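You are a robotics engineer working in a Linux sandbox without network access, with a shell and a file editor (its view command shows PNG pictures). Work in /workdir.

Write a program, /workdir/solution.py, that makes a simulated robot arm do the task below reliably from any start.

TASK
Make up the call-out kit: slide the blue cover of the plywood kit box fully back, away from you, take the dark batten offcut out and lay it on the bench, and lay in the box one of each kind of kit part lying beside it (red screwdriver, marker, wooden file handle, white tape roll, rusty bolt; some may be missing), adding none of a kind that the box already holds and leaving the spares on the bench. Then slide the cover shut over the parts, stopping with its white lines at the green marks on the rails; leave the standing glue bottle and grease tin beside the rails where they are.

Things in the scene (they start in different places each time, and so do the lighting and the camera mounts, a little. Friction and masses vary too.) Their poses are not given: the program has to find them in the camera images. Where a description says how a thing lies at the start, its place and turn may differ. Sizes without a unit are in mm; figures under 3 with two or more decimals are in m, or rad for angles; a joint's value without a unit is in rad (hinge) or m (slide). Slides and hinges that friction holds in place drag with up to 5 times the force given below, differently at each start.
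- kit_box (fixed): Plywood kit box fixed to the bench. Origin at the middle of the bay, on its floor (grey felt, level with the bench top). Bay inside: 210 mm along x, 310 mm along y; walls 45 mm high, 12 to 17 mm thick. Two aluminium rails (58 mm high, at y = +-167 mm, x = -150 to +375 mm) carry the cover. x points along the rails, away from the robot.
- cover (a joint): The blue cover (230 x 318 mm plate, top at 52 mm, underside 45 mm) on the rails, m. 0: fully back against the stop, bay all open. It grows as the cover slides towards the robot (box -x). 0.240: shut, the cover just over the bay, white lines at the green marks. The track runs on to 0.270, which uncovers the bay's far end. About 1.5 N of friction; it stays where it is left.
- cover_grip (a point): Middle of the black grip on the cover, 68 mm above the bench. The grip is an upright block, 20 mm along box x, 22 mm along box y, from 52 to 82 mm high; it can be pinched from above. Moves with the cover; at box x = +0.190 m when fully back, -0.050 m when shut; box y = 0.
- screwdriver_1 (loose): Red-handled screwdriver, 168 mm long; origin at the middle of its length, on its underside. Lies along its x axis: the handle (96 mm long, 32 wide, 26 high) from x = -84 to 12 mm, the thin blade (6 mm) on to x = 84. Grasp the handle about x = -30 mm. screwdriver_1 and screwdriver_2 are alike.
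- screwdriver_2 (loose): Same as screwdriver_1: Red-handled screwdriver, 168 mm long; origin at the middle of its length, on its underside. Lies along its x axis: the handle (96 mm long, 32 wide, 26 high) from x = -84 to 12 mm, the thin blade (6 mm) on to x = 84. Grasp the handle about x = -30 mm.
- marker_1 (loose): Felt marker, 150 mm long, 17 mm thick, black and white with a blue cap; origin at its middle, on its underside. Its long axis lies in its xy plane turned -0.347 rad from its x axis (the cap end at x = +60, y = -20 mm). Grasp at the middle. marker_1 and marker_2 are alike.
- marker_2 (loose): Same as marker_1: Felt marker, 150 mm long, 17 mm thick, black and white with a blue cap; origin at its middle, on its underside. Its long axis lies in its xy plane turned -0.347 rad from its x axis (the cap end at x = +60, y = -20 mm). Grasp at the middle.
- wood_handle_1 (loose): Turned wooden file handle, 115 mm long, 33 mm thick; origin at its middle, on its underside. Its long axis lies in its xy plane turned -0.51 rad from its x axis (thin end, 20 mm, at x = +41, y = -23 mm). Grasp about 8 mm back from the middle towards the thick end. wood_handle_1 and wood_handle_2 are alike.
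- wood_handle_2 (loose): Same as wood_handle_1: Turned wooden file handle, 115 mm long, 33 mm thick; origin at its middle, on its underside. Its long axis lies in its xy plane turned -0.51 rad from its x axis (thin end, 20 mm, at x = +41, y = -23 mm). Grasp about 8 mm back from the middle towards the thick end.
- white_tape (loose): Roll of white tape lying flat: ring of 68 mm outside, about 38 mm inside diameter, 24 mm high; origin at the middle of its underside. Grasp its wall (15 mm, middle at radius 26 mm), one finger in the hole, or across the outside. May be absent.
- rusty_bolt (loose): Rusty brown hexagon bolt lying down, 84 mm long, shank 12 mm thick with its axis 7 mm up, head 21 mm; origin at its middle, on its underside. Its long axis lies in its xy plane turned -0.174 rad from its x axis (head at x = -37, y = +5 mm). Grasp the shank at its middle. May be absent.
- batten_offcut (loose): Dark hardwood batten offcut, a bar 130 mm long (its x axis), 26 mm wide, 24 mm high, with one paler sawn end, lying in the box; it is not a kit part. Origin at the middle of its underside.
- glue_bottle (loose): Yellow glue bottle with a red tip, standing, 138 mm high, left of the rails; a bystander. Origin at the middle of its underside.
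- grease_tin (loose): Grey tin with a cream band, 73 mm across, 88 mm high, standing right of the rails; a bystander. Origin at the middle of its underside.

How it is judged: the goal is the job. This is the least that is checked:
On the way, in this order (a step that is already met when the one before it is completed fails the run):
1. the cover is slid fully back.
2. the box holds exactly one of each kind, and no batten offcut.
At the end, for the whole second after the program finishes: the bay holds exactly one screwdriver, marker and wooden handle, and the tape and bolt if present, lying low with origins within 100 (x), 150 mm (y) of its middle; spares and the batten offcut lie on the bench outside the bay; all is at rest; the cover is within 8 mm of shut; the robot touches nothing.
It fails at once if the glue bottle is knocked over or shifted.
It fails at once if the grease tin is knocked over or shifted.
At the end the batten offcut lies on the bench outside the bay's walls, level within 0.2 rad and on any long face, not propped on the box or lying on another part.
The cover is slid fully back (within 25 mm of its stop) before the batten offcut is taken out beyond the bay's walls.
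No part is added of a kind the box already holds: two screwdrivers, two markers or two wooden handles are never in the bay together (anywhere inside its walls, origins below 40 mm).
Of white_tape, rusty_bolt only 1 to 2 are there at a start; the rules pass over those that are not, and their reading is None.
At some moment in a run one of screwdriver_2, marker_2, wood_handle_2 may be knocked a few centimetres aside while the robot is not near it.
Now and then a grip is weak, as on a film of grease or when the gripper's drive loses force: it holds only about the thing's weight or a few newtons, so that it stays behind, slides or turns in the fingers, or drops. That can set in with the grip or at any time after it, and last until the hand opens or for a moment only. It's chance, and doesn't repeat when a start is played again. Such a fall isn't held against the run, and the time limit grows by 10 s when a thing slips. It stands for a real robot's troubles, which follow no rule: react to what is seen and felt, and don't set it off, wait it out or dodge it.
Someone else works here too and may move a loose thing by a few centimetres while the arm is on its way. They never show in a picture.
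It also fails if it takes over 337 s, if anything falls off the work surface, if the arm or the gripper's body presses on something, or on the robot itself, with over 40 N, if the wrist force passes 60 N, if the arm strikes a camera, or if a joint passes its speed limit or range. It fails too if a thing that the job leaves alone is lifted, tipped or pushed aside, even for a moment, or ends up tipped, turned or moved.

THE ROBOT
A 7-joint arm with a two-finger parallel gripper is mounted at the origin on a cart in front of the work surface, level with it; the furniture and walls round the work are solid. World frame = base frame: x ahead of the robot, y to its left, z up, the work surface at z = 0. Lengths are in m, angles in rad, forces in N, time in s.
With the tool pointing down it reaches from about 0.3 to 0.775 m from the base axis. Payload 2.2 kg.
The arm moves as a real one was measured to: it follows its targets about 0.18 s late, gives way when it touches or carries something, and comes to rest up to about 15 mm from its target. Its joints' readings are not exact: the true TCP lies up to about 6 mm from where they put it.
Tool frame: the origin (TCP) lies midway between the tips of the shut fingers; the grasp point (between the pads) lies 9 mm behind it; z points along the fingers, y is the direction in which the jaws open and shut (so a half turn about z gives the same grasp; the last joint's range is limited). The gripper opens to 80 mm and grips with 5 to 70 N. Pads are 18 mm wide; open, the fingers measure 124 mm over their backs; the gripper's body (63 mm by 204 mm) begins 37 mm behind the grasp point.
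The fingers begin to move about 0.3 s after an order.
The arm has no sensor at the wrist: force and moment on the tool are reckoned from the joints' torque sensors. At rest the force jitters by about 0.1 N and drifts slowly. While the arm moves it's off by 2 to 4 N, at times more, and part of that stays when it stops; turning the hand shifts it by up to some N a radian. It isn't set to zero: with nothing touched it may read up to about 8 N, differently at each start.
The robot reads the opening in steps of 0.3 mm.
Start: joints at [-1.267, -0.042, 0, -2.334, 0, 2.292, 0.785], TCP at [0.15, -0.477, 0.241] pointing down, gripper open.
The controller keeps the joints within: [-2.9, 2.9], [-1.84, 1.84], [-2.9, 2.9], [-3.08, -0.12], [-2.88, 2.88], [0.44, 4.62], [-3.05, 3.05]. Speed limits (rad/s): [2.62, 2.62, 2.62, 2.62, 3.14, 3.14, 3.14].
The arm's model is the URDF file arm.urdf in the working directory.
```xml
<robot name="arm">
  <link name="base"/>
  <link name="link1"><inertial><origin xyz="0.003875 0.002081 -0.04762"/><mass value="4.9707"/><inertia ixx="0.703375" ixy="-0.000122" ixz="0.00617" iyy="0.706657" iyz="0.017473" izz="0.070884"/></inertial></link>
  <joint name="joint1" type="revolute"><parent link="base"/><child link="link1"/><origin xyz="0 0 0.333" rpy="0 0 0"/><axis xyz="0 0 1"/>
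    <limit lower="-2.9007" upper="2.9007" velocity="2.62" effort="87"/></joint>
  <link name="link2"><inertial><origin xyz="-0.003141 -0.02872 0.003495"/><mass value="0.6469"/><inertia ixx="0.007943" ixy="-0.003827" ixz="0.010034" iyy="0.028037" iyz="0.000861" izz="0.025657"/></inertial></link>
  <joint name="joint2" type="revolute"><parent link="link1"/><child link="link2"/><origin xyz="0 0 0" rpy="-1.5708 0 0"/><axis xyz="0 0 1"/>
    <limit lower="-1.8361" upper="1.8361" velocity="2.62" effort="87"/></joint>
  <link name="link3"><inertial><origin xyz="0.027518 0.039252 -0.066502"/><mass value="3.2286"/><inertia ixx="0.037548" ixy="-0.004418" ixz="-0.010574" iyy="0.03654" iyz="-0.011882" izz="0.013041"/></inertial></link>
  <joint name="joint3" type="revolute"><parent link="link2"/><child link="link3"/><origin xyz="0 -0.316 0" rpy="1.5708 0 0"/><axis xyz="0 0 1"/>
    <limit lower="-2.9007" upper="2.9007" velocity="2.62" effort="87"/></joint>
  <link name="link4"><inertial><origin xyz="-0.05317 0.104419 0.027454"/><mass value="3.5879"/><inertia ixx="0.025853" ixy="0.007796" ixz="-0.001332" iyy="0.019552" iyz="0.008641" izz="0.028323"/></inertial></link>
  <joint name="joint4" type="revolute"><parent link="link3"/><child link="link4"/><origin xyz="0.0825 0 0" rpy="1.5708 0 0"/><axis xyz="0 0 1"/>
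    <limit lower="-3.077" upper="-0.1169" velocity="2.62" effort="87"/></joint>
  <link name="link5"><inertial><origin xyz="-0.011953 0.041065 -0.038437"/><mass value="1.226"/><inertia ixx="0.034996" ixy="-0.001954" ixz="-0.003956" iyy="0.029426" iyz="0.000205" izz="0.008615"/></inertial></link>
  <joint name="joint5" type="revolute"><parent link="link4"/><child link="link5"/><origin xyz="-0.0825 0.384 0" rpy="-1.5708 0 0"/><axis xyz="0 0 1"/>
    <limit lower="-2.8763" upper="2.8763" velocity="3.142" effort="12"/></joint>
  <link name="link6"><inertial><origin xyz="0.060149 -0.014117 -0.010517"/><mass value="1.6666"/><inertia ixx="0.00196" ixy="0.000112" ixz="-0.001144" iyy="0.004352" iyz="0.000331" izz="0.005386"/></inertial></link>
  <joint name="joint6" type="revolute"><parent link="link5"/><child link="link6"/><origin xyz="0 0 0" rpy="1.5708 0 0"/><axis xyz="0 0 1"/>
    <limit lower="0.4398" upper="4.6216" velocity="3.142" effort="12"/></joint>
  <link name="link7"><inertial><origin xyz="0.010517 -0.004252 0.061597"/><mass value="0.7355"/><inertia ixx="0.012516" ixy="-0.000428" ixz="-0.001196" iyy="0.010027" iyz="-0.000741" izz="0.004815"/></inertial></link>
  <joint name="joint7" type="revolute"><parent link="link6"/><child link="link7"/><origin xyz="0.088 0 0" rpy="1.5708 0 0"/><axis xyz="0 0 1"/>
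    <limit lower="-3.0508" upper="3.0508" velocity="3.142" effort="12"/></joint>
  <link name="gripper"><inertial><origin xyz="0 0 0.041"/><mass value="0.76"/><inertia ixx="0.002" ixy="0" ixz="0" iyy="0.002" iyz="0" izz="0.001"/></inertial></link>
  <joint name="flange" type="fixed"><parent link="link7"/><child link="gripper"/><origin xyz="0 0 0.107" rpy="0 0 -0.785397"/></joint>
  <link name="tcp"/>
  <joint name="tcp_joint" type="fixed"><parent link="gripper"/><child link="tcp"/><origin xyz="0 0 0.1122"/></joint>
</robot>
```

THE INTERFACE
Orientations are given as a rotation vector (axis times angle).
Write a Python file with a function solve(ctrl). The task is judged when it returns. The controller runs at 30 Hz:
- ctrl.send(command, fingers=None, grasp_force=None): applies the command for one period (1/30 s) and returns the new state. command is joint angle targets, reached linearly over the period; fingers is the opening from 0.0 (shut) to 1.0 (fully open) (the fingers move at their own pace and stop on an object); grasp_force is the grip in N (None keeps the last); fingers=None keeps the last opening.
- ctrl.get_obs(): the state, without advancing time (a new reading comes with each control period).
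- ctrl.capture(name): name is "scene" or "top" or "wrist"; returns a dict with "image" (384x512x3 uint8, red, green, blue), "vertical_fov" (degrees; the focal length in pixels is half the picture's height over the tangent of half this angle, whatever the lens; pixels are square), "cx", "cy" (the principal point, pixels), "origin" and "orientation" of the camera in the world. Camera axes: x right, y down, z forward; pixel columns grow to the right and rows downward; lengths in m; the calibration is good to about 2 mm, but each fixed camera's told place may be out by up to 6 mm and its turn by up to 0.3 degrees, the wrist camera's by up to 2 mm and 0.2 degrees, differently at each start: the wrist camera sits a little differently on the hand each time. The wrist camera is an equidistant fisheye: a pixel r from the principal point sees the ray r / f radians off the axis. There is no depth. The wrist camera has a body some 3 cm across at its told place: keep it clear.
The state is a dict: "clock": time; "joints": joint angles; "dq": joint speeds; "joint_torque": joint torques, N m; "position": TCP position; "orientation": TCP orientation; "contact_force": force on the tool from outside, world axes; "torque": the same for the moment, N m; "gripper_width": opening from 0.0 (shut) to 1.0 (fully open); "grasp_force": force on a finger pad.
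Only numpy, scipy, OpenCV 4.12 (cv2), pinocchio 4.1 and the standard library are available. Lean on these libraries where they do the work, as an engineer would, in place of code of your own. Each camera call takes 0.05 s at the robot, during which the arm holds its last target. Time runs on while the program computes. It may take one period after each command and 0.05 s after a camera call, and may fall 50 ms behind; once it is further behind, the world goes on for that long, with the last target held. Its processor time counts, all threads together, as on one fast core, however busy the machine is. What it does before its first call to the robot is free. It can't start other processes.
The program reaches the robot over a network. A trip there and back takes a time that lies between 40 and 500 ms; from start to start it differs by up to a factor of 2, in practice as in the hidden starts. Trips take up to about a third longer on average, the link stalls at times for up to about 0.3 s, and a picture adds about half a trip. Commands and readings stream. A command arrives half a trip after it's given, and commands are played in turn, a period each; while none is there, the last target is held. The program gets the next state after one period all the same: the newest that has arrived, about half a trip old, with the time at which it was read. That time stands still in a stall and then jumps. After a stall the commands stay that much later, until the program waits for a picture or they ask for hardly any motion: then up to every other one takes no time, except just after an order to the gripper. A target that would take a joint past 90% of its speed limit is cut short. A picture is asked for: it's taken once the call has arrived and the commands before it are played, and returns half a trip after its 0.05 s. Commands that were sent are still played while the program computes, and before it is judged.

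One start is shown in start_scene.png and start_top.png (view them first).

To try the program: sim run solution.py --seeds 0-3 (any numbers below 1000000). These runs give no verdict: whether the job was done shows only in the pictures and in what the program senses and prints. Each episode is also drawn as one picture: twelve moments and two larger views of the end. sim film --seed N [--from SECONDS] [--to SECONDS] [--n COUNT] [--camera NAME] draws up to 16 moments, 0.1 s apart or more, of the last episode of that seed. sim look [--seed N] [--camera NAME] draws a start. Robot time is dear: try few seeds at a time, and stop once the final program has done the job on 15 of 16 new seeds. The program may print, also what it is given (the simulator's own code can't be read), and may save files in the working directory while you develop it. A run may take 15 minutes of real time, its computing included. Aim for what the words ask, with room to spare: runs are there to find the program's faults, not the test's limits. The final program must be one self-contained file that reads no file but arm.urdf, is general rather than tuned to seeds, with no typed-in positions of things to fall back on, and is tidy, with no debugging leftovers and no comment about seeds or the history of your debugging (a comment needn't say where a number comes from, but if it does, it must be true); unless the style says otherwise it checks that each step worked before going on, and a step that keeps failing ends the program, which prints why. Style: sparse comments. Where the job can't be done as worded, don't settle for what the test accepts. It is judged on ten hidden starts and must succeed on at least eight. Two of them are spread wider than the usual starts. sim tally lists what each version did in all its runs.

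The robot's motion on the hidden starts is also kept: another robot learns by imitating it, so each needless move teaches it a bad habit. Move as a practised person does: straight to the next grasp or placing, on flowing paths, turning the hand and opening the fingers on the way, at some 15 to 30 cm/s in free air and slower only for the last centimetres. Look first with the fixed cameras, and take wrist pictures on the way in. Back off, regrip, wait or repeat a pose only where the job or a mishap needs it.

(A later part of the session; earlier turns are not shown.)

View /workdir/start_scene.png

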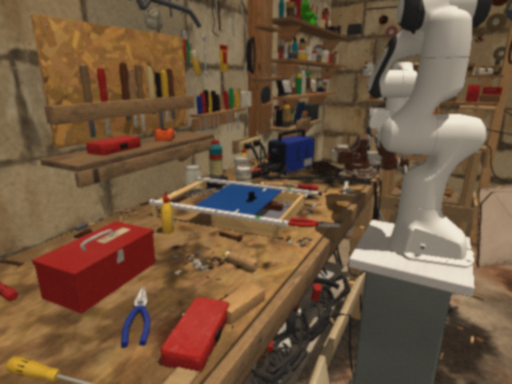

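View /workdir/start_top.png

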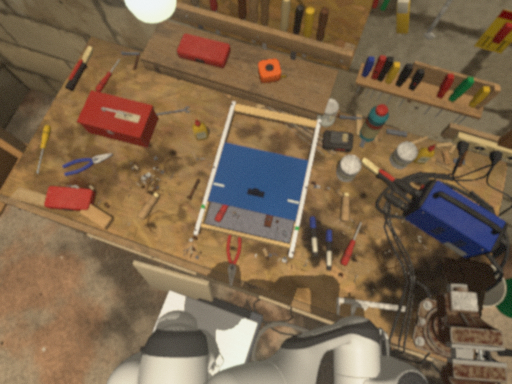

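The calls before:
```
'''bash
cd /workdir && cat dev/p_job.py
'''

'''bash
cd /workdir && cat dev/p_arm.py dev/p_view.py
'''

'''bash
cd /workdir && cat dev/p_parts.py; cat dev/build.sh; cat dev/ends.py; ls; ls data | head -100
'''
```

```text


# ---------------------------------------------------------------- the job

HOVER = 0.16
GRIP_OPENING = 0.05
BUMP = 15.0
TRIES = 6


def backed_off(pose, distance):
    return np.r_[pose[:3] - distance * hand_rotation(pose)[:, 2], pose[3:]]


class Job:
    def __init__(self, ctrl):
        self.arm = Arm(ctrl)
        self.top = self.scene = self.box = None
        self.looked_from = self.dropped = None
        self.aimed = False
        self.side = 1.0

    def say(self, text):
        print(f"{self.arm.obs['clock']:6.1f} s  {text}")

    def run(self):
        self.survey()
        self.clear_track()
        self.open_cover()
        self.take_out_batten()
        self.fill_bay()
        self.shut_cover()
        self.say("the kit is made up")

    # -- looking

    def survey(self):
        view = self.arm.look("top")
        self.box = box = Box.find(view)
        box.refine(view)
        self.scene = scene = Scene(box, find_bystanders(view, box), find_bulky(view, box))
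        self.top = Plan(view, box, np.array([0.53, 0.0]), (0.29, 0.62))
        for part in distinct(part for kind in KIT for part in self.top.find(kind, kind.enough[0])):
            if not scene.in_bay(part) and len(scene.of_kind(part.kind)) < (2 if part.kind in PAIRED else 1):
                scene.parts.append(part)
        self.say("on the bench: " + ", ".join(part.kind.name for part in scene.parts))
        seen_from_top = box.xy.copy()
        self.look_at_cover()
        scene.shift(box.xy - seen_from_top)

    def take_in(self, view, hold=None):
        for hull in hold.hulls() if hold else ():
            view.hide(hull)
        corners = turn(grid([-0.62, 0.62], [-0.85, 0.85]) * view.origin[2], self.arm.pose[3])
        self.scene.update(Plan(view, self.box, view.tcp[:2], np.minimum(np.abs(corners).max(axis=0), 0.26)), not hold)
        self.looked_from = self.arm.pose.copy()

    def box_pose(self, x, y, z):
        return np.r_[self.box.world([x, y]), self.box.level + z, self.box.yaw, 0]

    def read_cover(self):
        view = self.arm.look()
        if not (self.box.refine(view) or self.box.refine(view, travel=0.07)):
            self.travel(self.box_pose(0.06, 0.01, 0.3))
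            view = self.arm.look()
            self.box.cover = SHUT / 2
            if not self.box.refine(view, travel=0.16):
                raise Failure("the cover's white lines are not in view")
        return view

    def look_at_cover(self):
        self.travel(self.box_pose(min(GRIP_BACK - self.box.cover - 0.025, 0.1), 0.02, 0.18), GRIP_OPENING)
        self.read_cover()

    def inspect_bay(self, opening):
        self.travel(self.box_pose(0.04, 0.01, 0.245), opening)
        view = self.read_cover()
        if self.box.cover < 0.03:
            self.take_in(view)

    def search(self, *kinds):
        """Looks over the bench until one more part of these kinds turns up."""
        self.say("looking for the " + " or ".join(kind.name for kind in kinds))
        known = list(self.scene.parts)
        stops = [self.box_pose(x, y, 0.25) for x, y in (
            (-0.08, -0.34), (0.11, -0.34), (0.11, 0.31), (-0.08, 0.31), (-0.14, 0), (0.03, 0))]
        while stops:
            nearest = np.argmin([np.linalg.norm(stop[:2] - self.arm.pose[:2]) for stop in stops])
            self.travel(stops.pop(nearest), FULL_OPEN)
            self.take_in(self.arm.look())
            if any(part.kind in kinds and part not in known for part in self.scene.parts):
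                return True
        return False

    # -- moving

    def rise(self, way_out=(0, 0)):
        """The legs that take the hand up until it is clear of what stands near."""
        pose, level = self.arm.pose, self.box.level
        x, y = self.box.local(pose[:2])
        if pose[2] > level + 0.11:
            return []
        if pose[2] > level + COVER_TOP and abs(y) < 0.02:
            return [(self.box_pose(min(x, GRIP_BACK - 0.05), y, 0.115), MEDIUM)]
        legs = []
        if np.any(way_out):
            pose = pose + np.r_[way_out, 0.004, 0, 0]
            legs.append((pose, SLOW))
        pose = backed_off(pose, 0.03)
        return legs + [(pose, MEDIUM), (at_height(pose, level + (HOVER if self.scene.near_tall(pose[:2]) else 0.115)), FAST)]

    def travel(self, pose, opening=None):
        """Takes the empty hand to a pose in free air, kept within reach and short of the shelf."""
        xy = np.minimum(pose[:2], [0.675, np.inf])
        xy *= min(1, 0.75 / np.linalg.norm(xy))
        self.arm.move(self.rise() + [(np.r_[xy, pose[2:]], FAST)], opening=opening, lead=0.8)

    def descend(self, pose, opening, watch):
        near = backed_off(pose, 0.03)
        return self.arm.move([(at_height(near, self.box.level + 0.09), 0.22), (near, MEDIUM),
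                              (backed_off(pose, 0.012), 0.11), (pose, SLOW)], watch, opening)

    def wait_for_fingers(self, stroke):
        self.arm.hold(stroke / FINGER_SPEED + 0.2)

    # -- cover

    def slide_cover(self, goal):
        """Slides the cover to goal; says how it went: "done", "blocked" or "slipped"."""
        arm, box = self.arm, self.box
        x, stroke = GRIP_BACK - box.cover, max(box.cover, 0) - goal
        grip, way = self.box_pose(x, 0, 0.061), heading(box.yaw) * np.sign(stroke)
        arm.opening = GRIP_OPENING
        if not arm.move([(self.box_pose(min(x, GRIP_BACK - 0.015), 0, 0.098), 0.22), (grip, 0.09)],
                        arm.bump_watch(BUMP), opening=0):
            self.say("bumped into something on the way to the cover's grip")
            arm.opening = GRIP_OPENING
            return "slipped"
        self.wait_for_fingers(0.028)
        rest, done = np.array(arm.obs["contact_force"]), 0.0
        drags, nudges, resistance = [4.0], [], []

        def trouble():
            nonlocal done
            resistance.append((rest - arm.obs["contact_force"])[:2] @ way)
            if 0.012 < arm.width < 0.024:
                done = (arm.obs["position"][:2] - grip[:2]) @ way
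                if done < 0.01:
                    nudges.append(box.local(arm.obs["position"][:2])[1])
                elif done < abs(stroke) - 0.04:
                    drags.append(resistance[-1])
            arm.push_goal = np.r_[np.clip(np.median(drags[-12:]) - 1.2, 0, 15) * way, 0]
            return arm.width < 0.012 or np.median(resistance[-5:]) > 22

        arrived = arm.move([(self.box_pose(x + stroke - np.clip(stroke, -0.02, 0.02), 0, 0.061), MEDIUM),
                            (self.box_pose(x + stroke, 0, 0.061), 0.08)], trouble)
        for _ in range(2 if arrived and goal == SHUT else 0):
            arm.settle()
            short = abs(stroke) - (arm.obs["position"][:2] - grip[:2]) @ way
            if abs(short) < 0.003 or arm.width < 0.012:
                break
            effort = arm.push[:2] @ way + 650 * short - (2 * np.median(drags) if short < 0 else 0)
            arm.push_goal = np.r_[np.clip(effort, -20, 20) * way, 0]
            arm.hold(0.2)
        arm.opening = GRIP_OPENING
        arm.hold(0.2)
        arm.push_goal = np.zeros(3)
        arm.hold(0.3)
        box.cover -= stroke if arrived else np.sign(stroke) * done
        if nudges and not self.aimed:
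            # The fixed grip centres the hand, which shows how far the camera's aim was out sideways.
            self.aimed = True
            arm.aim[:2] = np.clip(np.median(nudges), -0.005, 0.005) * heading(box.yaw + np.pi / 2)
            box.xy = box.xy + arm.aim[:2]
            self.scene.shift(arm.aim[:2])
        self.say(f"DBG aim {arm.aim.round(4)} level {box.level:.4f} drag {np.median(drags):.1f} {done:.4f} of {stroke:.4f}")
        if (rest - arm.obs["contact_force"])[:2] @ way > np.median(drags) + 6:
            return "blocked"
        if not arrived:
            self.say("the cover's grip slipped")
        return "done" if arrived else "slipped"

    def open_cover(self):
        for _ in range(TRIES):
            outcome = self.slide_cover(0.0)
            if outcome == "slipped":
                self.look_at_cover()
                if self.box.cover > 0.008:
                    continue
            self.inspect_bay(0.054)
            gap = f"{1000 * max(self.box.cover, 0):.0f} mm"
            if self.box.cover < 0.008:
                self.say(f"the cover is back, {gap} from its stop")
                return
            if outcome == "blocked" and self.box.cover < 0.025:
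                self.say(f"something on the bench stops the cover {gap} short of its stop; the bay is open")
                return
        raise Failure(f"the cover will not slide back; it stands {1000 * self.box.cover:.0f} mm from its stop")

    def shut_cover(self):
        for _ in range(TRIES):
            self.slide_cover(SHUT)
            self.look_at_cover()
            if abs(self.box.cover - SHUT) < 0.0045:
                self.say(f"the cover is shut (lines {1000 * (self.box.cover - SHUT):+.1f} mm from the marks)")
                return
        raise Failure("the cover will not stop at the green marks")

    # -- parts

    def approach(self, part):
        """Sees to it that the part has just been seen from close by; False if it is no longer there."""
        arm = self.arm
        for _ in range(3):
            if (np.array_equal(self.looked_from, arm.pose) and part in self.scene.fresh
                    and np.linalg.norm(part.xy - arm.pose[:2]) < (0.15 if part.kind is BATTEN else 0.09)):
                break
            _, opening, hold = self.scene.best_grasp(part)
            xy = part.xy - 0.035 * heading(hold.pose[3])
            self.travel(np.r_[xy, self.box.level + HOVER, hold.pose[3], 0], opening)
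            self.take_in(arm.look())
            if part not in self.scene.parts:
                return False
            if np.linalg.norm(part.xy - arm.pose[:2]) < 0.09:
                break
        return True

    def pick(self, part):
        arm = self.arm
        cost, opening, hold = self.scene.best_grasp(part)
        pose = hold.pose
        if cost > 80:
            raise Failure(f"the hand has no room to reach the {part.kind.name}")
        self.say(f"DBG pick {part.kind.name} {part.score:.2f} cost {cost:.1f} {pose.round(3)} {hold.offset:.3f}")
        arm.opening = opening
        if abs(pose[3] - arm.pose[3]) > 0.7:
            self.travel(np.r_[pose[:2], self.box.level + HOVER, pose[3], 0])
        if not self.descend(pose, 0, arm.bump_watch(BUMP)):
            self.say(f"bumped into something on the way to the {part.kind.name}")
            self.scene.misses.append(pose)
            arm.opening = opening
            return None
        self.wait_for_fingers(opening - hold.width)
        self.scene.parts.remove(part)
        return hold

    def carry(self, hold, choose_place):
        """Lays the held part down where choose_place says; False if it was lost on the way."""
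        arm, scene, box = self.arm, self.scene, self.box
        last_held = arm.pose[:2].copy()
        way_out, gripped = scene.way_out(hold.part_at(hold.pose)), False

        def lost():
            nonlocal gripped
            if arm.width > 0.7 * hold.width:
                last_held[:] = arm.obs["position"][:2]
                if arm.obs["grasp_force"] > 1:
                    gripped = True
                    scene.present.add(hold.kind)
            return arm.width < 0.55 * hold.width

        for attempt in range(2):
            _, pose, _ = choose_place(hold)
            legs, way_out = self.rise(way_out), (0, 0)
            x, y = box.local(arm.pose[:2])
            if x > 0.08 and abs(y) > RAIL_Y > abs(box.local(pose[:2])[1]):
                # Round the corner of the cover, so that nothing can drop on it.
                via = box.world([0.02, np.sign(y) * (RAIL_Y + 0.02)])
                legs.append((np.r_[via, box.level + 0.14, (arm.pose[3] + pose[3]) / 2, 0], FAST))
            if not arm.move(legs + [(np.r_[pose[:2], box.level + 0.145, pose[3], 0], FAST)], lost):
                break
            view = arm.look()
            if lost():
                break
            self.take_in(view, hold)
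            cost, pose, opening = choose_place(hold)
            self.say(f"DBG place {hold.kind.name} cost {cost:.1f} {self.box.local(pose[:2]).round(3)} {pose[2:].round(3)} w {arm.width:.4f} " + " ".join(f"{p.kind.name[:2]}{p.score:.2f}" for p in scene.parts if scene.in_bay(p)))
            bumped = arm.bump_watch(BUMP)
            if self.descend(pose, opening, lambda: lost() or bumped()):
                self.wait_for_fingers(opening - hold.width)
                scene.parts.append(hold.part_at(pose))
                return True
            if lost():
                break
            self.say(f"the {hold.kind.name} met something on the way down")
            arm.opening = opening if attempt else 0
            arm.hold(0.6 * attempt)
        self.say(f"{'lost' if gripped else 'missed'} the {hold.kind.name}")
        if not gripped:
            scene.misses.append(hold.pose)
        above = last_held - 0.035 * heading(arm.pose[3])
        self.travel(np.r_[above, box.level + 0.2, arm.pose[3], 0], min(hold.width + 0.028, FULL_OPEN))
        self.take_in(arm.look())
        self.dropped = next((part for part in scene.fresh if part.kind is hold.kind), None)
        return False

    def to_bench(self, hold):
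        start, following = self.arm.pose[:2].copy(), self.next_part()
        then = following.xy if following else self.box.xy
        return self.carry(hold, lambda held: self.scene.place_on_bench(held, self.top, start, then))

    def to_bay(self, hold):
        def place(held):
            if any(self.scene.in_bay(part) for part in self.scene.of_kind(held.kind)):
                return self.scene.place_on_bench(held, self.top, self.box.xy, self.box.xy)
            return self.scene.place_in_bay(held, self.side)

        return self.carry(hold, place)

    def clear_track(self):
        """Fetches a tape roll or bolt from between the rails before the cover hides it."""
        scene, box = self.scene, self.box
        moved = False
        for _ in range(TRIES):
            trapped = [part for part in scene.parts if part.kind not in PAIRED and scene.on_track(part)]
            if not trapped:
                if moved:
                    self.look_at_cover()
                return
            moved = True
            if box.cover < SHUT - 0.02:
                self.slide_cover(SHUT + 0.015)
                self.look_at_cover()
            elif self.approach(trapped[0]):
                hold = self.pick(trapped[0])
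                if hold:
                    self.to_bench(hold)
        raise Failure("a part between the rails could not be fetched")

    def take_out_batten(self):
        scene = self.scene
        inside = [part for part in scene.parts if scene.in_bay(part) and part.kind is not BATTEN]
        self.say("in the box: " + (", ".join(part.kind.name for part in inside) or "no kit part"))
        if inside and sum(self.box.local(part.xy)[1] for part in inside) < 0:
            self.side = -1.0
        self.set_batten_aside()

    def set_batten_aside(self):
        scene = self.scene
        for _ in range(TRIES):
            if not scene.of_kind(BATTEN) and not self.search(BATTEN):
                raise Failure("the batten offcut is nowhere to be seen")
            batten = scene.of_kind(BATTEN)[0]
            if not self.approach(batten):
                continue
            if scene.set_aside(batten):
                return
            hold = self.pick(batten)
            if hold and self.to_bench(hold):
                return
        raise Failure("the batten offcut could not be laid on the bench")

    def missing(self):
        scene = self.scene
        scene.present |= {part.kind for part in scene.parts if part.kind in KIT and part.score > 0.7}
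        return [kind for kind in KIT if (kind in scene.present or scene.of_kind(kind))
                and not any(scene.stowed(part) for part in scene.of_kind(kind))]

    def next_part(self):
        """The part to fetch next: one that lies badly in the box or after a fall, else the handiest on the bench."""
        scene = self.scene
        parts = [part for kind in self.missing() for part in scene.of_kind(kind)]
        parts = ([part for part in parts if scene.in_bay(part)]
                 or [part for part in parts if part is self.dropped and not scene.set_aside(part)] or parts)
        return min(parts, default=None, key=lambda part: (
            scene.best_grasp(part)[0] + 12 * np.linalg.norm(part.xy - self.arm.pose[:2])
            + 8 * np.linalg.norm(part.xy - self.box.xy) + 30 * max(0.75 - part.score, 0) + 4 * (part.kind not in PAIRED)))

    def fill_bay(self):
        scene, tries = self.scene, dict.fromkeys(KIT, 0)
        while True:
            if not self.missing() and not (scene.of_kind(TAPE) or scene.of_kind(BOLT) or self.search(BOLT, TAPE)):
                self.say("found neither tape nor bolt")
            if not self.missing():
                if not all(scene.set_aside(batten) for batten in scene.of_kind(BATTEN)):
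                    self.set_batten_aside()
                self.inspect_bay(GRIP_OPENING)
                if not self.missing():
                    break
            part = self.next_part()
            kind = part.kind if part else self.missing()[0]
            tries[kind] += 1
            if tries[kind] > TRIES:
                raise Failure(f"the {kind.name} could not be laid in the box")
            if not part:
                if not self.search(kind):
                    raise Failure(f"the {kind.name} is nowhere to be seen")
            elif self.approach(part) and kind in self.missing():
                count = len(scene.of_kind(kind))
                hold = self.pick(part)
                if hold and not self.to_bay(hold) and kind in scene.present and len(scene.of_kind(kind)) < count:
                    self.search(kind)
        self.say("in the box: " + ", ".join(part.kind.name for part in scene.parts if scene.in_bay(part)))


def solve(ctrl):
    job = Job(ctrl)
    try:
        job.run()
    except Failure as failure:
        job.say(f"stopped: {failure}")
```

```text
"""Makes up the call-out kit: cover back, batten out, one part of each kind in, cover shut."""
from dataclasses import dataclass

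import cv2
import numpy as np
import pinocchio as pin
from scipy.ndimage import convolve1d
from scipy.optimize import least_squares
from scipy.spatial.transform import Rotation

cv2.setNumThreads(1)

DT = 1 / 30
FULL_OPEN = 0.080
FINGER_SPEED = 0.1
FAST, MEDIUM, SLOW = 0.27, 0.17, 0.06


class Failure(Exception):
    pass


def wrap(angle, period=2 * np.pi):
    return (angle + period / 2) % period - period / 2


def heading(angle):
    return np.array([np.cos(angle), np.sin(angle)])


def turn(points, angle):
    c, s = np.cos(angle), np.sin(angle)
    x, y = np.moveaxis(np.asarray(points, float), -1, 0)
    return np.stack([c * x - s * y, s * x + c * y], -1)


def grid(*axes):
    return np.stack(np.meshgrid(*axes, indexing="ij"), -1).reshape(-1, len(axes))


# ---------------------------------------------------------------- arm
# A hand pose is (x, y, z, yaw, lean); lean tips the hand about its own x axis.

def hand_rotation(pose):
    pose = np.asarray(pose)
    return Rotation.from_euler("xz", np.stack([np.pi + pose[..., 4], pose[..., 3]], -1)).as_matrix()


def at_height(pose, z):
    return np.r_[pose[:2], z, pose[3:]]


class Arm:
    # Spring, damper and friction model of the arm's servo, used as feed-forward.
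    JOINT_SPRING = np.diag([40, 30, 50, 25, 35, 25, 10.0])
    JOINT_DAMPER = np.diag([4, 6, 5, 5, 3, 2, 1.0])
    FLANGE_SPRING = np.diag([400, 400, 400, 15, 15, 15.0])
    FLANGE_DAMPER = np.diag([37, 37, 37, 2, 2, 2.0])
    FRICTION = np.array([0.70, 1.18, 0.85, 1.02, 0.82, 0.57, 0.50])
    BIAS = np.array([-0.42, 0.31, -0.4, -0.16, -0.05, -0.17, -0.05])
    SAG_FORCE, SAG_SHARE = 2.5, 0.009
    POSTURE = np.array([0, 0, 1, 0, 1, 0, 0.0])

    def __init__(self, ctrl):
        self.ctrl = ctrl
        self.model = pin.buildModelFromUrdf("arm.urdf")
        self.data = self.model.createData()
        self.tcp = self.model.getFrameId("tcp")
        self.flange = self.model.getFrameId("gripper")
        self.obs = ctrl.get_obs()
        self.q = np.array(self.obs["joints"])
        x_axis = Rotation.from_rotvec(self.obs["orientation"]).apply([1, 0, 0])
        self.pose = np.r_[self.obs["position"], np.arctan2(x_axis[1], x_axis[0]), 0.0]
        self.sliding = np.zeros(7)
        self.push = np.zeros(3)
        self.push_goal = np.zeros(3)
        self.opening, self.force = FULL_OPEN, 35.0
        self.delay = 0.4
        self.aim = np.zeros(3)  # correction to the wrist camera's told place

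    @property
    def width(self):
        return self.obs["gripper_width"] * FULL_OPEN

    def _jacobian(self, q, frame):
        return pin.computeFrameJacobian(self.model, self.data, q, frame, pin.LOCAL_WORLD_ALIGNED)

    def _ik(self, position, rotation, q):
        for _ in range(3):
            jac = self._jacobian(q, self.tcp)
            now = pin.updateFramePlacement(self.model, self.data, self.tcp)
            error = np.r_[position - now.translation, pin.log3(rotation @ now.rotation.T)]
            system = np.block([[np.diag(self.POSTURE + 1e-2), jac.T], [jac, -1e-7 * np.eye(6)]])
            q = q + np.linalg.solve(system, np.r_[-self.POSTURE * q, error])[:7]
        return q

    def _stiffness(self, jac):
        return self.JOINT_SPRING + jac.T @ self.FLANGE_SPRING @ jac

    def _send(self, q, speed, acceleration):
        self.sliding = np.clip(self.sliding + np.clip((q - self.q) / 0.001, -0.4, 0.4), -1, 1)
        self.push += 0.25 * (self.push_goal - self.push)
        self.q = q
        jac = self._jacobian(q, self.flange)
        gravity = pin.computeGeneralizedGravity(self.model, self.data, q).copy()
        torque = (self.FRICTION * self.sliding + self.BIAS + self.SAG_FORCE * jac[2]
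                  + pin.rnea(self.model, self.data, q, speed, acceleration) - (1 - self.SAG_SHARE) * gravity
                  + 0.8 * (self.JOINT_DAMPER + jac.T @ self.FLANGE_DAMPER @ jac) @ speed
                  + self._jacobian(q, self.tcp)[:3].T @ self.push)
        command = q + np.linalg.solve(self._stiffness(jac), torque)
        self.obs = self.ctrl.send(command, fingers=self.opening / FULL_OPEN, grasp_force=self.force)

    def hold(self, seconds, until=None):
        for _ in range(round(seconds / DT)):
            if until and until():
                return True
            self._send(self.q, np.zeros(7), np.zeros(7))
        return False

    def move(self, legs, watch=None, opening=None, lead=0.25, blend=0.45):
        """Flows through (pose, speed) legs and orders the opening lead seconds before the end.

        Stops early and returns False once watch() is true.
        """
        corners = np.array([self.pose] + [pose for pose, _ in legs])
        steps = np.diff(corners, axis=0)
        times = np.max([np.linalg.norm(steps[:, :3], axis=1) / [speed for _, speed in legs],
                        np.abs(steps[:, 3]) / 1.4, np.abs(steps[:, 4]) / 0.6], axis=0)
        times = np.r_[0, np.cumsum(times + 1e-6)]
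        half = round(blend / DT / 2)
        clock = np.arange(-half, times[-1] / DT + half + 1) * DT
        path = np.stack([np.interp(clock, times, column) for column in corners.T], 1)
        window = np.hanning(2 * half + 3)[1:-1]
        path = convolve1d(path, window / window.sum(), axis=0, mode="nearest")
        path = np.vstack([path, path[-1]])
        rotations = hand_rotation(path)
        before, now = self.q, self._ik(path[0, :3], rotations[0], self.q)
        for i in range(1, len(path)):
            if opening is not None and (len(path) - i) * DT <= lead:
                self.opening = opening
            after = self._ik(path[i, :3], rotations[i], now)
            self._send(now, (after - before) / (2 * DT), (after - 2 * now + before) / DT ** 2)
            self.pose = path[i - 1].copy()
            if watch and watch():
                self._brake(path[i] - path[i - 1])
                return False
            before, now = now, after
        return True

    def _brake(self, step):
        for share in (0.85, 0.65, 0.45, 0.25, 0.1, 0.0):
            self.pose = self.pose + share * step
            q = self._ik(self.pose[:3], hand_rotation(self.pose), self.q)
            self._send(q, (q - self.q) / DT, np.zeros(7))

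    def settle(self):
        self.hold(self.delay)
        self.hold(0.6, until=lambda: np.abs(self.obs["dq"]).max() < 0.01)

    def bump_watch(self, limit):
        rest = np.array(self.obs["contact_force"])
        return lambda: np.linalg.norm(self.obs["contact_force"] - rest) > limit

    def look(self, camera="wrist"):
        asked = self.obs["clock"]
        shot = self.ctrl.capture(camera)
        self.obs = self.ctrl.get_obs()
        self.delay += 0.3 * (min(self.obs["clock"] - asked, 0.8) - self.delay)
        return View(shot, self.obs, self.aim) if camera == "wrist" else View(shot)


# ---------------------------------------------------------------- pictures

class View:
    """One camera picture; for the wrist camera, state is the arm's state when it was taken."""

    def __init__(self, shot, state=None, aim=0.0):
        self.image = np.asarray(shot["image"])
        self.origin = np.asarray(shot["origin"]) + aim
        self.rotation = Rotation.from_rotvec(shot["orientation"]).as_matrix()
        self.focal = self.image.shape[0] / 2 / np.tan(np.radians(shot["vertical_fov"]) / 2)
        self.centre = np.array([shot["cx"], shot["cy"]])
        self.wrist = state is not None
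        self.clear = np.ones(self.image.shape[:2], np.uint8)
        if self.wrist:
            self.tcp = np.asarray(state["position"]) + aim
            self.hand = Rotation.from_rotvec(state["orientation"]).as_matrix()
            self._mask_hand(state["gripper_width"] * FULL_OPEN)

    def _mask_hand(self, width):
        edge = self.project(self.tcp + grid([0.027], np.linspace(-0.12, 0.16, 15), [-0.054]) @ self.hand.T)
        cv2.fillPoly(self.clear, [np.vstack([edge, [[2000, 2000], [-2000, 2000]]]).astype(np.int32)], 0)
        for side in (-1, 1):
            finger = np.vstack([grid([-0.011, 0.011], width / 2 + np.array([-0.001, 0.012]), [0.002]),
                                grid([-0.013, 0.013], width / 2 + np.array([-0.001, 0.028]), [-0.046])])
            self.hide(finger * [1, side, 1])

    def hide(self, hand_points):
        pixels = self.project(self.tcp + hand_points @ self.hand.T).astype(np.int32)
        cv2.fillConvexPoly(self.clear, cv2.convexHull(pixels), 0)

    def project(self, points):
        local = (points - self.origin) @ self.rotation
        if self.wrist:
            radius = np.hypot(local[..., 0], local[..., 1]) + 1e-9
            scale = np.arctan2(radius, local[..., 2]) / radius
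        else:
            scale = 1 / local[..., 2]
        return self.centre + self.focal * scale[..., None] * local[..., :2]

    def plan(self, centre, reach, step, z, yaw=0.0):
        """Resamples the picture on a level plane: colours, visibility and world xy of every cell."""
        axes = [np.arange(-round(r / step), round(r / step) + 1) * step for r in reach]
        xy = centre + turn(np.stack(np.meshgrid(*axes, indexing="ij"), -1), yaw)
        uv = self.project(np.dstack([xy, np.full(xy.shape[:2], z)])).astype(np.float32)
        colour = cv2.remap(self.image, uv, None, cv2.INTER_LINEAR, borderMode=cv2.BORDER_REPLICATE)
        return colour.astype(np.float32), cv2.remap(self.clear, uv, None, cv2.INTER_NEAREST) > 0, xy


def largest_blob(mask):
    count, labels, stats, _ = cv2.connectedComponentsWithStats(mask.astype(np.uint8))
    if count < 2:
        return np.zeros_like(mask)
    return labels == 1 + np.argmax(stats[1:, cv2.CC_STAT_AREA])


# ---------------------------------------------------------------- box

BAY = np.array([0.105, 0.155])
WALL_TOP, COVER_TOP, RAIL_TOP, GRIP_TOP = 0.045, 0.052, 0.058, 0.082
RAIL_Y, LINE_Y, MARK_X, GRIP_BACK, SHUT = 0.167, 0.135, -0.050, 0.190, 0.240


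def is_blue(colour):
    red, green, blue = np.moveaxis(colour, -1, 0)
    return (blue > 1.35 * red + 8) & (blue > green)


def is_green(colour):
    red, green, blue = np.moveaxis(colour, -1, 0)
    greenness = (green - np.maximum(red, blue)) / (green + 20)
    return greenness > max(0.08, 0.55 * greenness.max())


def is_white_line(colour):
    red = colour[..., 0] / (colour[..., 2] + 5)
    return (red > (np.median(red) + 1) / 2) & (colour[..., 0] > 1.5 * np.median(colour[..., 0]))


@dataclass
class Box:
    xy: np.ndarray
    yaw: float
    cover: float
    level: float = 0.0  # height of the bench top in the arm's own readings

    def world(self, points):
        return self.xy + turn(points, self.yaw)

    def local(self, points):
        return turn(points - self.xy, -self.yaw)

    def grip(self, cover=None):
        return self.world([GRIP_BACK - (self.cover if cover is None else cover), 0])

    def blocks(self):
        """Walls, rails, stop, cover and grip as (x, y, half length, half width, top) in the box frame."""
        return [(-0.1135, 0, 0.0085, 0.165, WALL_TOP), (0.1135, 0, 0.0085, 0.165, WALL_TOP),
                (0, 0.1635, 0.122, 0.0085, WALL_TOP), (0, -0.1635, 0.122, 0.0085, WALL_TOP),
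                (0.1125, RAIL_Y, 0.2625, 0.0075, RAIL_TOP), (0.1125, -RAIL_Y, 0.2625, 0.0075, RAIL_TOP),
                (0.365, 0, 0.012, 0.165, RAIL_TOP), (SHUT - self.cover, 0, 0.115, 0.159, COVER_TOP),
                (GRIP_BACK - self.cover, 0, 0.01, 0.011, GRIP_TOP)]

    @classmethod
    def find(cls, view):
        colour, _, xy = view.plan(np.array([0.6, 0.0]), (0.4, 0.45), 0.002, COVER_TOP)
        plate = xy[largest_blob(is_blue(colour))].astype(np.float32)
        if len(plate) < 10000:
            raise Failure("the blue cover is not in view")
        centre, _, angle = cv2.minAreaRect(plate)
        box = cls(np.array(centre), wrap(np.radians(angle), np.pi / 2), SHUT)
        marks = [box._spot(view, (-0.13, y), (0.19, 0.012), RAIL_TOP, is_green) for y in (RAIL_Y, -RAIL_Y)]
        if any(mark is None for mark in marks):
            raise Failure("the green marks are not in view")
        shift = box.local(np.mean(marks, axis=0))[0] - MARK_X
        return cls(box.world([shift, 0]), box.yaw, SHUT + shift)

    def _spot(self, view, place, reach, z, test):
        colour, seen, xy = view.plan(self.world(place), reach, 0.001, z + self.level, self.yaw)
        if seen.mean() < 0.5:
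            return None
        colour[~seen] = np.median(colour[seen], axis=0)
        blob = largest_blob(test(colour))
        if blob.sum() < 50 or not seen[cv2.dilate(blob.astype(np.uint8), np.ones((5, 5))) > 0].all():
            return None
        return xy[blob].mean(axis=0)

    def refine(self, view, travel=0.02):
        """Fits box and cover to the green marks and white lines; False if no white line is found."""
        def landmarks(box):
            spots = [(GRIP_BACK - box.cover, y) for y in (LINE_Y, -LINE_Y)] + [(MARK_X, y) for y in (RAIL_Y, -RAIL_Y)]
            return np.array(spots), np.array([COVER_TOP, COVER_TOP, RAIL_TOP, RAIL_TOP])

        spots, heights = landmarks(self)
        found = [self._spot(view, spot - [0, 0.006 * np.sign(spot[1])], (travel, 0.032), COVER_TOP, self._line_test)
                 for spot in spots[:2]]
        found += [self._spot(view, spot, (0.03, 0.025), RAIL_TOP, is_green) for spot in spots[2:]]
        use = [i for i, xy in enumerate(found) if xy is not None]
        if not use or use[0] > 1:
            return False
        pixels = view.project(np.c_[[found[i] for i in use], heights[use] + self.level])
        prior = np.r_[self.xy, self.yaw, self.cover, self.level]
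        trust = 1 / np.array([0.006, 0.008, 0.02, travel, 0.004 if view.wrist else 1e-5])

        def misfit(p):
            box = Box(p[:2], *p[2:])
            points = np.c_[box.world(landmarks(box)[0][use]), heights[use] + box.level]
            return np.r_[(view.project(points) - pixels).ravel(), (p - prior) * trust]

        fit = least_squares(misfit, prior, x_scale=0.01).x
        self.xy, (self.yaw, self.cover, self.level) = fit[:2], fit[2:]
        return True

    @staticmethod
    def _line_test(colour):
        blue = is_blue(colour).astype(np.uint8)
        return is_white_line(colour) & (cv2.morphologyEx(blue, cv2.MORPH_CLOSE, np.ones((19, 1))) > 0)
```

```text


# ---------------------------------------------------------------- parts

class Kind:
    """A part's shape about its middle (x along it, mm) and the looks by which it is recognised.

    A look is (anchor map, anchor x, clues): matching starts from the peaks of the anchor map. A clue
    (map, inside, outside, scale) asks for the map to be higher at the inside points than at the
    outside ones or, with no outside points, to be near 1 at the inside points. An "edge" clue gives
    points and the directions of their normals instead.
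    """

    def __init__(self, name, height, profile, looks, depth, enough, grasp_x=0):
        self.name = name
        self.height = height / 1000
        self.xs, self.radii = np.array(profile, float).T
        self.half = np.array([self.xs[-1], self.radii.max()]) / 1000
        self.round = name == "tape"
        self.seen_at = self.height * (0.8 if self.round else 0.5)
        self.looks = looks(self)
        self.enough = enough  # least score that counts, from the top camera and from the wrist camera
        self.depth = np.array(depth) / 1000  # fingertip heights to grasp at, the best first
        self.grasp_x = grasp_x / 1000
        if self.round:
            self.outline = np.vstack([ring(34.5), ring(22)])
            self.normals = np.arctan2(self.outline[:, 1], self.outline[:, 0])
        else:
            sides = self.sides(self.xs[0] + 6, self.xs[-1] - 4, 0, 16)
            ends = grid(self.xs[[0, -1]], [-3, 0, 3])
            self.outline = np.vstack([sides, ends])
            self.normals = np.r_[np.full(len(sides), np.pi / 2), np.zeros(len(ends))]

    def radius(self, x):
        return np.interp(x, self.xs, self.radii)

    def sides(self, start, end, offset, count=8):
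        x = np.linspace(start, end, count)
        y = np.maximum(self.radius(x) + offset, 0)
        return np.c_[np.r_[x, x], np.r_[y, -y]]


def ring(radius):
    return radius * heading(np.linspace(0, 2 * np.pi, 20, endpoint=False)).T


def axis(*xs):
    return np.c_[xs, np.zeros(len(xs))]


FERRULE = grid([47, 50], [-4, 0, 4])
ROUND_FERRULE = np.array([[49, -17], [62, -3], [49, 17], [52, -16], [62, 3], [52, 16]])

SCREWDRIVER = Kind(
    "screwdriver", 26, [(-84, 9), (-78, 14), (-60, 15.5), (-35, 13), (-10, 10), (8, 11), (12, 9), (13, 3), (84, 3)],
    lambda k: [("red", -36, [
        ("red", k.sides(-76, 6, -6), None, 0),
        ("red", k.sides(-76, 6, -5), k.sides(-76, 6, 7), 0.5),
        ("red", axis(-78, -74, 4, 7), axis(-92, -96, 20, 24), 0.5),
        ("steel", axis(*range(22, 80, 8)), None, 0)])],
    depth=(9, 5, 11), enough=(0.55, 0.6), grasp_x=-35)
MARKER = Kind(
    "marker", 18, [(-71, 8), (29, 8.5), (31, 9.5), (71, 9.5)],
    lambda k: [("blue", 50, [
        ("blue", k.sides(36, 66, -5, 4), k.sides(36, 66, 8, 4), 0.5),
        ("blue", axis(36, 40, 62, 66), axis(22, 18, 79, 83), 0.5),
        ("neutral", k.sides(-50, 22, -6), None, 0),
        ("light", axis(-12, -16, -20, -50, -46), axis(0, 6, 12, -63, -65), 0.3)])],
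    depth=(4, 2.5, 6), enough=(0.7, 0.65))
HANDLE = Kind(
    "handle", 33, [(-55, 8), (-48, 14.5), (-35, 16.5), (-10, 15.5), (20, 13), (38, 14), (41, 13), (42, 10), (55, 10)],
    lambda k: [("pale spot", 48, [
        ("wood", k.sides(-46, 34, -8), None, 0),
        ("golden", FERRULE, None, 0),
        ("brass", FERRULE, grid([34, 30], [-4, 0, 4]), 0.2),
        ("brass", FERRULE, ROUND_FERRULE, 0.2),
        ("light", FERRULE, ROUND_FERRULE, 0.15),
        ("pale", k.sides(-46, 34, -6), k.sides(-46, 34, 7), 0.1)]), ("ferrule", 48, [
        ("wood", k.sides(-46, 34, -8), None, 0),
        ("golden", FERRULE, None, 0),
        ("warm", grid([36, 32], [-4, 0, 4]), FERRULE, 0.06),
        ("edge", np.vstack([grid([42, 55], [-6, -2, 2, 6]), grid([45, 48, 51], [-10, 10])]), np.repeat([0, np.pi / 2], [8, 6]), 0),
        ("edge", np.array([[-55, 0], [-55, 4], [-55, -4], [-52, 11], [-52, -11]]), np.array([0, 0, 0, -0.8, 0.8]), 0)]),
        ("wood on felt", -8, [
        ("wood on felt", k.sides(-46, 34, -7), None, 0),
        ("wood on felt", k.sides(-46, 34, -6), k.sides(-46, 34, 7), 0.5),
        ("wood on felt", axis(-49, -45, 34, 38), axis(-62, -66, 62, 66), 0.5)])],
    depth=(11, 7, 14), enough=(0.65, 0.65), grasp_x=-8)
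TAPE = Kind(
    "tape", 24, [(-34, 34), (34, 34)],
    lambda k: [("ring", 0, [
        ("neutral", ring(28), None, 0),
        ("light", ring(29), ring(41), 0.08),
        ("light", ring(27), ring(13), 0.08)])],
    depth=(12, 7, 15), enough=(0.75, 0.68))
BOLT = Kind(
    "bolt", 14, [(-42, 10), (-33, 10), (-32, 6), (42, 6)],
    lambda k: [("rust", 0, [
        ("rust", axis(*range(-38, 39, 4)), None, 0),
        ("rust", k.sides(-37, 37, -4, 10), k.sides(-37, 37, 6, 10), 0.5),
        ("warm", k.sides(-37, 37, -4, 10), k.sides(-37, 37, 7, 10), 0.06),
        ("rust", axis(-38, -35, 35, 38), axis(-48, -51, 51, 48), 0.5)])],
    depth=(2, 3, 4), enough=(0.4, 0.6), grasp_x=-6)
BATTEN = Kind(
    "batten", 24, [(-65, 13), (65, 13)],
    lambda k: [("rust", 0, [
        ("rust", k.sides(-58, 58, -5, 10), None, 0),
        ("rust", k.sides(-58, 58, -4, 10), k.sides(-58, 58, 9, 10), 0.5),
        ("rust", grid([-58, 58], [-8, 0, 8]), grid([-73, 73], [-8, 0, 8]), 0.5)])],
    depth=(11, 7, 15), enough=(0.6, 0.6))
PAIRED = (SCREWDRIVER, MARKER, HANDLE)
KIT = PAIRED + (TAPE, BOLT)
KINDS = KIT + (BATTEN,)


@dataclass(eq=False)
class Part:
    kind: Kind
    xy: np.ndarray
    yaw: float
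    score: float = 0.0  # of the latest sighting; 0 for a part laid down and not seen since

    def along(self, x):
        return self.xy + np.multiply.outer(x, heading(self.yaw))

    def outline(self):
        return self.xy + turn(self.kind.outline / 1000, self.yaw)

    def covers(self, other):
        """The share of the other part's middle line that lies within this part."""
        x, y = 1000 * turn(other.along(np.linspace(-0.9, 0.9, 19) * other.kind.half[0]) - self.xy, -self.yaw).T
        if self.kind.round:
            return np.mean(np.hypot(x, y) < self.kind.xs[-1])
        return np.mean((np.abs(x) < self.kind.xs[-1]) & (np.abs(y) < self.kind.radius(x) + 1))


def ramp(value, zero, one):
    return np.clip((value - zero) / (one - zero), 0, 1)


class Plan:
    """A level slice of a picture, as colour and edge maps in which parts are matched."""
    MARGIN = 0.24

    def __init__(self, view, box, centre, reach):
        self.view, self.level = view, box.level
        self.step = 0.0015 if view.wrist else 0.002
        self.z = box.level + 0.012
        colour, self.seen, self.xy = view.plan(centre, reach, self.step, self.z)
        self.open = self.seen & ~self._behind(box)
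        maps = self._colour_maps(colour, np.all(np.abs(box.local(self.xy)) < BAY, axis=-1))
        self.bare = self._blur(maps["wood"], 0.01)
        self.anchors = {"red": self._blobs(maps["red"], 0.008, 0.02), "blue": self._blobs(maps["blue"], 0.006, 0.014),
                        "rust": self._blobs(maps["rust"], 0.004, 0.016)}
        if view.wrist:
            self.anchors["ferrule"] = self._blobs(-6 * np.maximum(maps["warm"], 0), 0.004, 0.009)
            self.anchors["wood on felt"] = self._blobs(maps["wood on felt"], 0.01, 0.02)
        else:
            self.anchors["pale spot"] = self._blobs(maps["brass"], 0.004, 0.009)
        x, y = grid(*[np.arange(-26, 27) * self.step] * 2).T.reshape(2, 53, 53)
        rim = np.abs(np.hypot(x, y) - 0.0345) < 0.0025
        radial = rim * np.exp(2j * np.arctan2(y, x)) / rim.sum()
        self.anchors["ring"] = cv2.filter2D(maps["along"], -1, radial.real) + cv2.filter2D(maps["across"], -1, radial.imag)
        self.pad = round(self.MARGIN / self.step)
        self.stride = self.seen.shape[1] + 2 * self.pad
        self.maps = {name: np.pad(np.float32(image * self.seen), self.pad).ravel() for name, image in maps.items()}

    def _colour_maps(self, colour, bay):
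        wrist = self.view.wrist
        logs = np.log(self._blur(colour, 0.0008 if wrist else 0.0016) + (1 if wrist else 6))
        light, warm, yellow = logs[..., 1], logs[..., 0] - logs[..., 1], logs[..., 1] - logs[..., 2]
        timber = self.seen & (warm > 0.18) & (warm < 0.5) & (yellow > 0.35) & (light > 4) & (logs[..., 0] < 5.5)
        warmer = warm - (np.median(warm[timber]) if timber.sum() > 500 else 0.33)
        red = ramp(warm, 0.72, 0.9) * ramp(yellow - 0.35 * warm, 0.25, 0.12)
        near_red = cv2.dilate(red, np.ones((5, 5) if wrist else (9, 9)))
        wood = ramp(yellow, 0.25, 0.36) * ramp(warmer, 0.2, 0.1) * ramp(warm, 0.02, 0.1) * self.open
        along, across = self._edges(np.dstack([light, 2 * warm, 3 * yellow]))
        return {"seen": self.seen, "along": along, "across": across, "light": light, "warm": warm, "red": red,
                "wood": wood, "wood on felt": wood * bay,
                "rust": ramp(warmer, *((0.07, 0.17) if wrist else (0.02, 0.08))) * (1 - near_red),
                "blue": ramp(yellow, -0.1, -0.4) * self.open,
                "neutral": ramp(yellow, 0.42, 0.26) * ramp(warm, 0.4, 0.28),
                "steel": ramp(warmer, -0.02, -0.12),
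                "golden": ramp(yellow, *((0.02, 0.11) if wrist else (0.14, 0.26))) * ramp(warm, -0.12, -0.04),
                "brass": light - 2 * warm + 2 * np.minimum(yellow, 0.3),
                "pale": 0.4 * light - 1.5 * np.abs(yellow - 0.42)}

    def cells(self, xy):
        return np.rint((xy - self.xy[0, 0]) / self.step).astype(np.int32)

    def sample(self, image, xy):
        cells = self.cells(xy)
        inside = np.all((cells >= 0) & (cells < image.shape), axis=-1)
        cells[~inside] = 0
        return image[cells[..., 0], cells[..., 1]] * inside

    def _to_height(self, xy, z_from, z_to):
        eye = self.view.origin
        return eye[:2] + (xy - eye[:2]) * (eye[2] - z_to) / (eye[2] - z_from)

    def _behind(self, box):
        mask = np.zeros(self.seen.shape, np.uint8)
        for x, y, a, b, top in box.blocks():
            corners = box.world(grid([x - a, x + a], [y - b, y + b]))
            bottom = top - 0.012 if max(a, b) > 0.2 or min(a, b) > 0.1 else 0.006
            shadow = np.vstack([self._to_height(corners, box.level + z, self.z) for z in (bottom, top)])
            cv2.fillConvexPoly(mask, cv2.convexHull(self.cells(shadow)[:, ::-1].copy()), 1)
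        return mask > 0

    def shows(self, part):
        """The share of the part's outline that this picture has in plain view."""
        return self.sample(self.open, part.outline()).mean()

    def _blur(self, image, sigma):
        return cv2.GaussianBlur(image, (0, 0), sigma / self.step)

    def _blobs(self, image, inner, outer):
        return self._blur(image, inner) - self._blur(image, outer)

    def _edges(self, channels):
        dx, dy = cv2.Sobel(channels, -1, 0, 1, scale=1 / 8), cv2.Sobel(channels, -1, 1, 0, scale=1 / 8)
        if self.view.wrist:
            dx, dy = dx - 0.85 * self._blur(dx, 0.003), dy - 0.85 * self._blur(dy, 0.003)
        xx, yy, xy = (self._blur(p @ np.ones(3, np.float32), 0.0013) for p in (dx * dx, dy * dy, dx * dy))
        total = xx + yy + (0.018 if self.view.wrist else 0.025) ** 2
        return (xx - yy) / total, 2 * xy / total

    def _score(self, kind, look, cells, angles):
        """Match of the part with its anchor at cells (n, m) and turned by angles (n, k), as (n, m, k)."""
        _, anchor_x, clues = look

        def index(points):
            offsets = turn((points - [anchor_x, 0]) / (1000 * self.step), angles[..., None])
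            return cells[:, :, None, None] + (np.rint(offsets).astype(np.int32) @ np.int32([self.stride, 1]))[:, None]

        def edge(at, normals):
            double = (2 * (angles[..., None] + normals))[:, None].astype(np.float32)
            return self.maps["along"][at] * np.cos(double) + self.maps["across"][at] * np.sin(double)

        outline = edge(index(kind.outline), kind.normals)
        left, right = kind.outline[:, 1] >= 0, kind.outline[:, 1] <= 0
        score = np.prod([np.maximum(outline[..., side].mean(-1) + 0.1, 0.02) for side in (left, right)], axis=0)
        for name, inside, outside, scale in clues:
            at = index(inside)
            if name == "edge":
                value = np.minimum(edge(at, outside) + 0.2, 1)
            elif outside is None:
                value = self.maps[name][at]
            else:
                out = index(outside)
                value = np.clip((self.maps[name][at] - self.maps[name][out]) / scale, -1, 1)
                value *= self.maps["seen"][at] * self.maps["seen"][out]
            score *= np.maximum(value.mean(-1), 0) + 0.05
        return (score / 1.1 ** 2 / 1.05 ** len(clues)) ** (1 / 4)

    def find(self, kind, least):
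        looks = [look for look in kind.looks if look[0] in self.anchors]
        return distinct(part for look in looks for part in self._match(kind, look) if part.score > least)

    def _match(self, kind, look):
        anchor_map, anchor_x, _ = look
        key = self.anchors[anchor_map]
        rows, cols = np.nonzero((key == cv2.dilate(key, np.ones((3, 3)))) & (key > 0.04) & self.seen)
        order = np.argsort(-key[rows, cols])[:200 if anchor_map in ("pale spot", "ferrule") else 30]
        if not len(order):
            return []
        cells = ((rows[order] + self.pad) * self.stride + cols[order] + self.pad).astype(np.int32)
        turns = np.linspace(-np.pi, np.pi, 1 if kind.round else 60, endpoint=False)
        scores = self._score(kind, look, cells[None], turns[None])[0]
        scores *= (scores >= np.roll(scores, 1, axis=1)) & (scores >= np.roll(scores, -1, axis=1))
        i, j = np.unravel_index(np.argsort(-scores, axis=None)[:12], scores.shape)
        cells, angles = cells[i], turns[j]
        if kind is not BATTEN and anchor_map in ("red", "rust", "wood on felt"):
            cells, angles = np.r_[cells, cells[:4]], np.r_[angles, angles[:4] + np.pi]
        around = (grid([-1, 0, 1], [-1, 0, 1]) @ [self.stride, 1]).astype(np.int32)
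        each = np.arange(len(cells))
        for hop, swing in ((3, 0.04), (2, 0.03), (0, 0.02), (3, 0.04), (2, 0.03), (0, 0.02), (1, 0.02), (1, 0.02), (1, 0.01)):
            lengthwise = np.multiply.outer(np.arange(-0.04, 0.0401, 0.004) / self.step, heading(angles).T)
            shifts = hop * around if hop else (np.rint(lengthwise).astype(np.int32) @ np.int32([self.stride, 1])).T
            trial_cells = cells[:, None] + shifts
            trial_angles = angles[:, None] + swing * np.array([0] if kind.round else [-1, 0, 1])
            scores = self._score(kind, look, trial_cells, trial_angles)
            i, j = np.unravel_index(scores.reshape(len(cells), -1).argmax(1), scores.shape[1:])
            cells, angles = trial_cells[each, i], trial_angles[each, j]
        parts = []
        for n in np.argsort(-scores[each, i, j]):
            anchor = self.xy[0, 0] + (np.array(divmod(cells[n], self.stride)) - self.pad) * self.step
            xy = self._to_height(anchor - anchor_x / 1000 * heading(angles[n]), self.z, self.level + kind.seen_at)
            parts.append(Part(kind, xy, wrap(angles[n]), float(scores[n, i[n], j[n]])))
        return parts


def distinct(parts):
    """Keeps the best of sightings that claim the same patch of bench."""
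    kept = []
    for part in sorted(parts, key=lambda p: -p.score):
        if not any(other.covers(part) > (0.15 if other.kind is part.kind else 0.55) for other in kept):
            kept.append(part)
    return kept
cd /workdir; cat dev/p_arm.py dev/p_view.py dev/p_parts.py dev/p_plan.py dev/p_job.py > dev/base.py; cat dev/base.py dev/rec.py > dev/try.py; grep -v DBG dev/base.py > solution.py
from lib import *
import sys,os
ims=[]
for s in sys.argv[1:]:
    f=max(glob.glob(f'pics/film_*_{s}.png'),key=os.path.getmtime); im=cv2.imread(f)[675:,600:][100:400,100:520]; im=cv2.resize(im,(588,420)); cv2.putText(im,s,(5,25),0,.9,(255,255,255),2); ims.append(im)
ims+=[ims[0]*0]*(-len(ims)%3)
cv2.imwrite('pics/b.png',np.vstack([np.hstack(ims[i:i+3]) for i in range(0,len(ims),3)]))
arm.urdf
data
dev
pics
solution.py
start_scene.png
start_top.png
cap_1799217611118.pkl
cap_1799217611167.pkl
cap_1799217613052.pkl
cap_1799217613857.pkl
cap_1799217617654.pkl
cap_1799217617956.pkl
cap_1799217619997.pkl
cap_1799217620850.pkl
cap_1799217623962.pkl
cap_1799217624593.pkl
cap_1799217626129.pkl
cap_1799217627729.pkl
cap_1799217630019.pkl
cap_1799217630915.pkl
cap_1799217631721.pkl
cap_1799217634035.pkl
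cap_1799218796634.pkl
cap_1799218796685.pkl
cap_1799218796716.pkl
cap_1799218796888.pkl
cap_1799218800678.pkl
cap_1799218801026.pkl
cap_1799218801074.pkl
cap_1799218801098.pkl
cap_1799218805051.pkl
cap_1799218805246.pkl
cap_1799218805377.pkl
cap_1799218805566.pkl
cap_1799218809078.pkl
cap_1799218809306.pkl
cap_1799218809419.pkl
cap_1799218810002.pkl
cap_1799218813088.pkl
cap_1799218813398.pkl
cap_1799218814010.pkl
cap_1799218814175.pkl
cap_1799218817260.pkl
cap_1799218817326.pkl
cap_1799218817984.pkl
cap_1799218818555.pkl
cap_1799218821186.pkl
cap_1799218821264.pkl
cap_1799218822224.pkl
cap_1799218822699.pkl
cap_1799218825216.pkl
cap_1799218825536.pkl
cap_1799218826440.pkl
cap_1799218827045.pkl
cap_1799218829207.pkl
cap_1799218829820.pkl
cap_1799218830429.pkl
cap_1799218831280.pkl
cap_1799218833872.pkl
cap_1799218833900.pkl
cap_1799218834676.pkl
cap_1799218836016.pkl
cap_1799218838253.pkl
cap_1799218838456.pkl
cap_1799218839435.pkl
cap_1799218840483.pkl
cap_1799218842588.pkl
cap_1799218842656.pkl
cap_1799218844171.pkl
cap_1799218844398.pkl
e1_1799217828552.pkl
e1_1799217829384.pkl
e1_1799217829412.pkl
e2.pkl
g_2569.pkl
g_3038.pkl
g_3797.pkl
g_5442.pkl
g_5773.pkl
g_7684.pkl
g_8634.pkl
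g_8673.pkl
g_9123.pkl
g_9177.pkl
g_9476.pkl
g_9699.pkl
run_0790.pkl
run_1550.pkl
run_1722.pkl
run_2000.pkl
run_2499.pkl
run_2569.pkl
run_2695.pkl
run_3038.pkl
run_3797.pkl
run_4243.pkl
run_4321.pkl
run_5077.pkl
run_5334.pkl
run_5442.pkl
run_5764.pkl
run_5881.pkl
run_7430.pkl
run_7684.pkl
run_8189.pkl
run_8530.pkl
```

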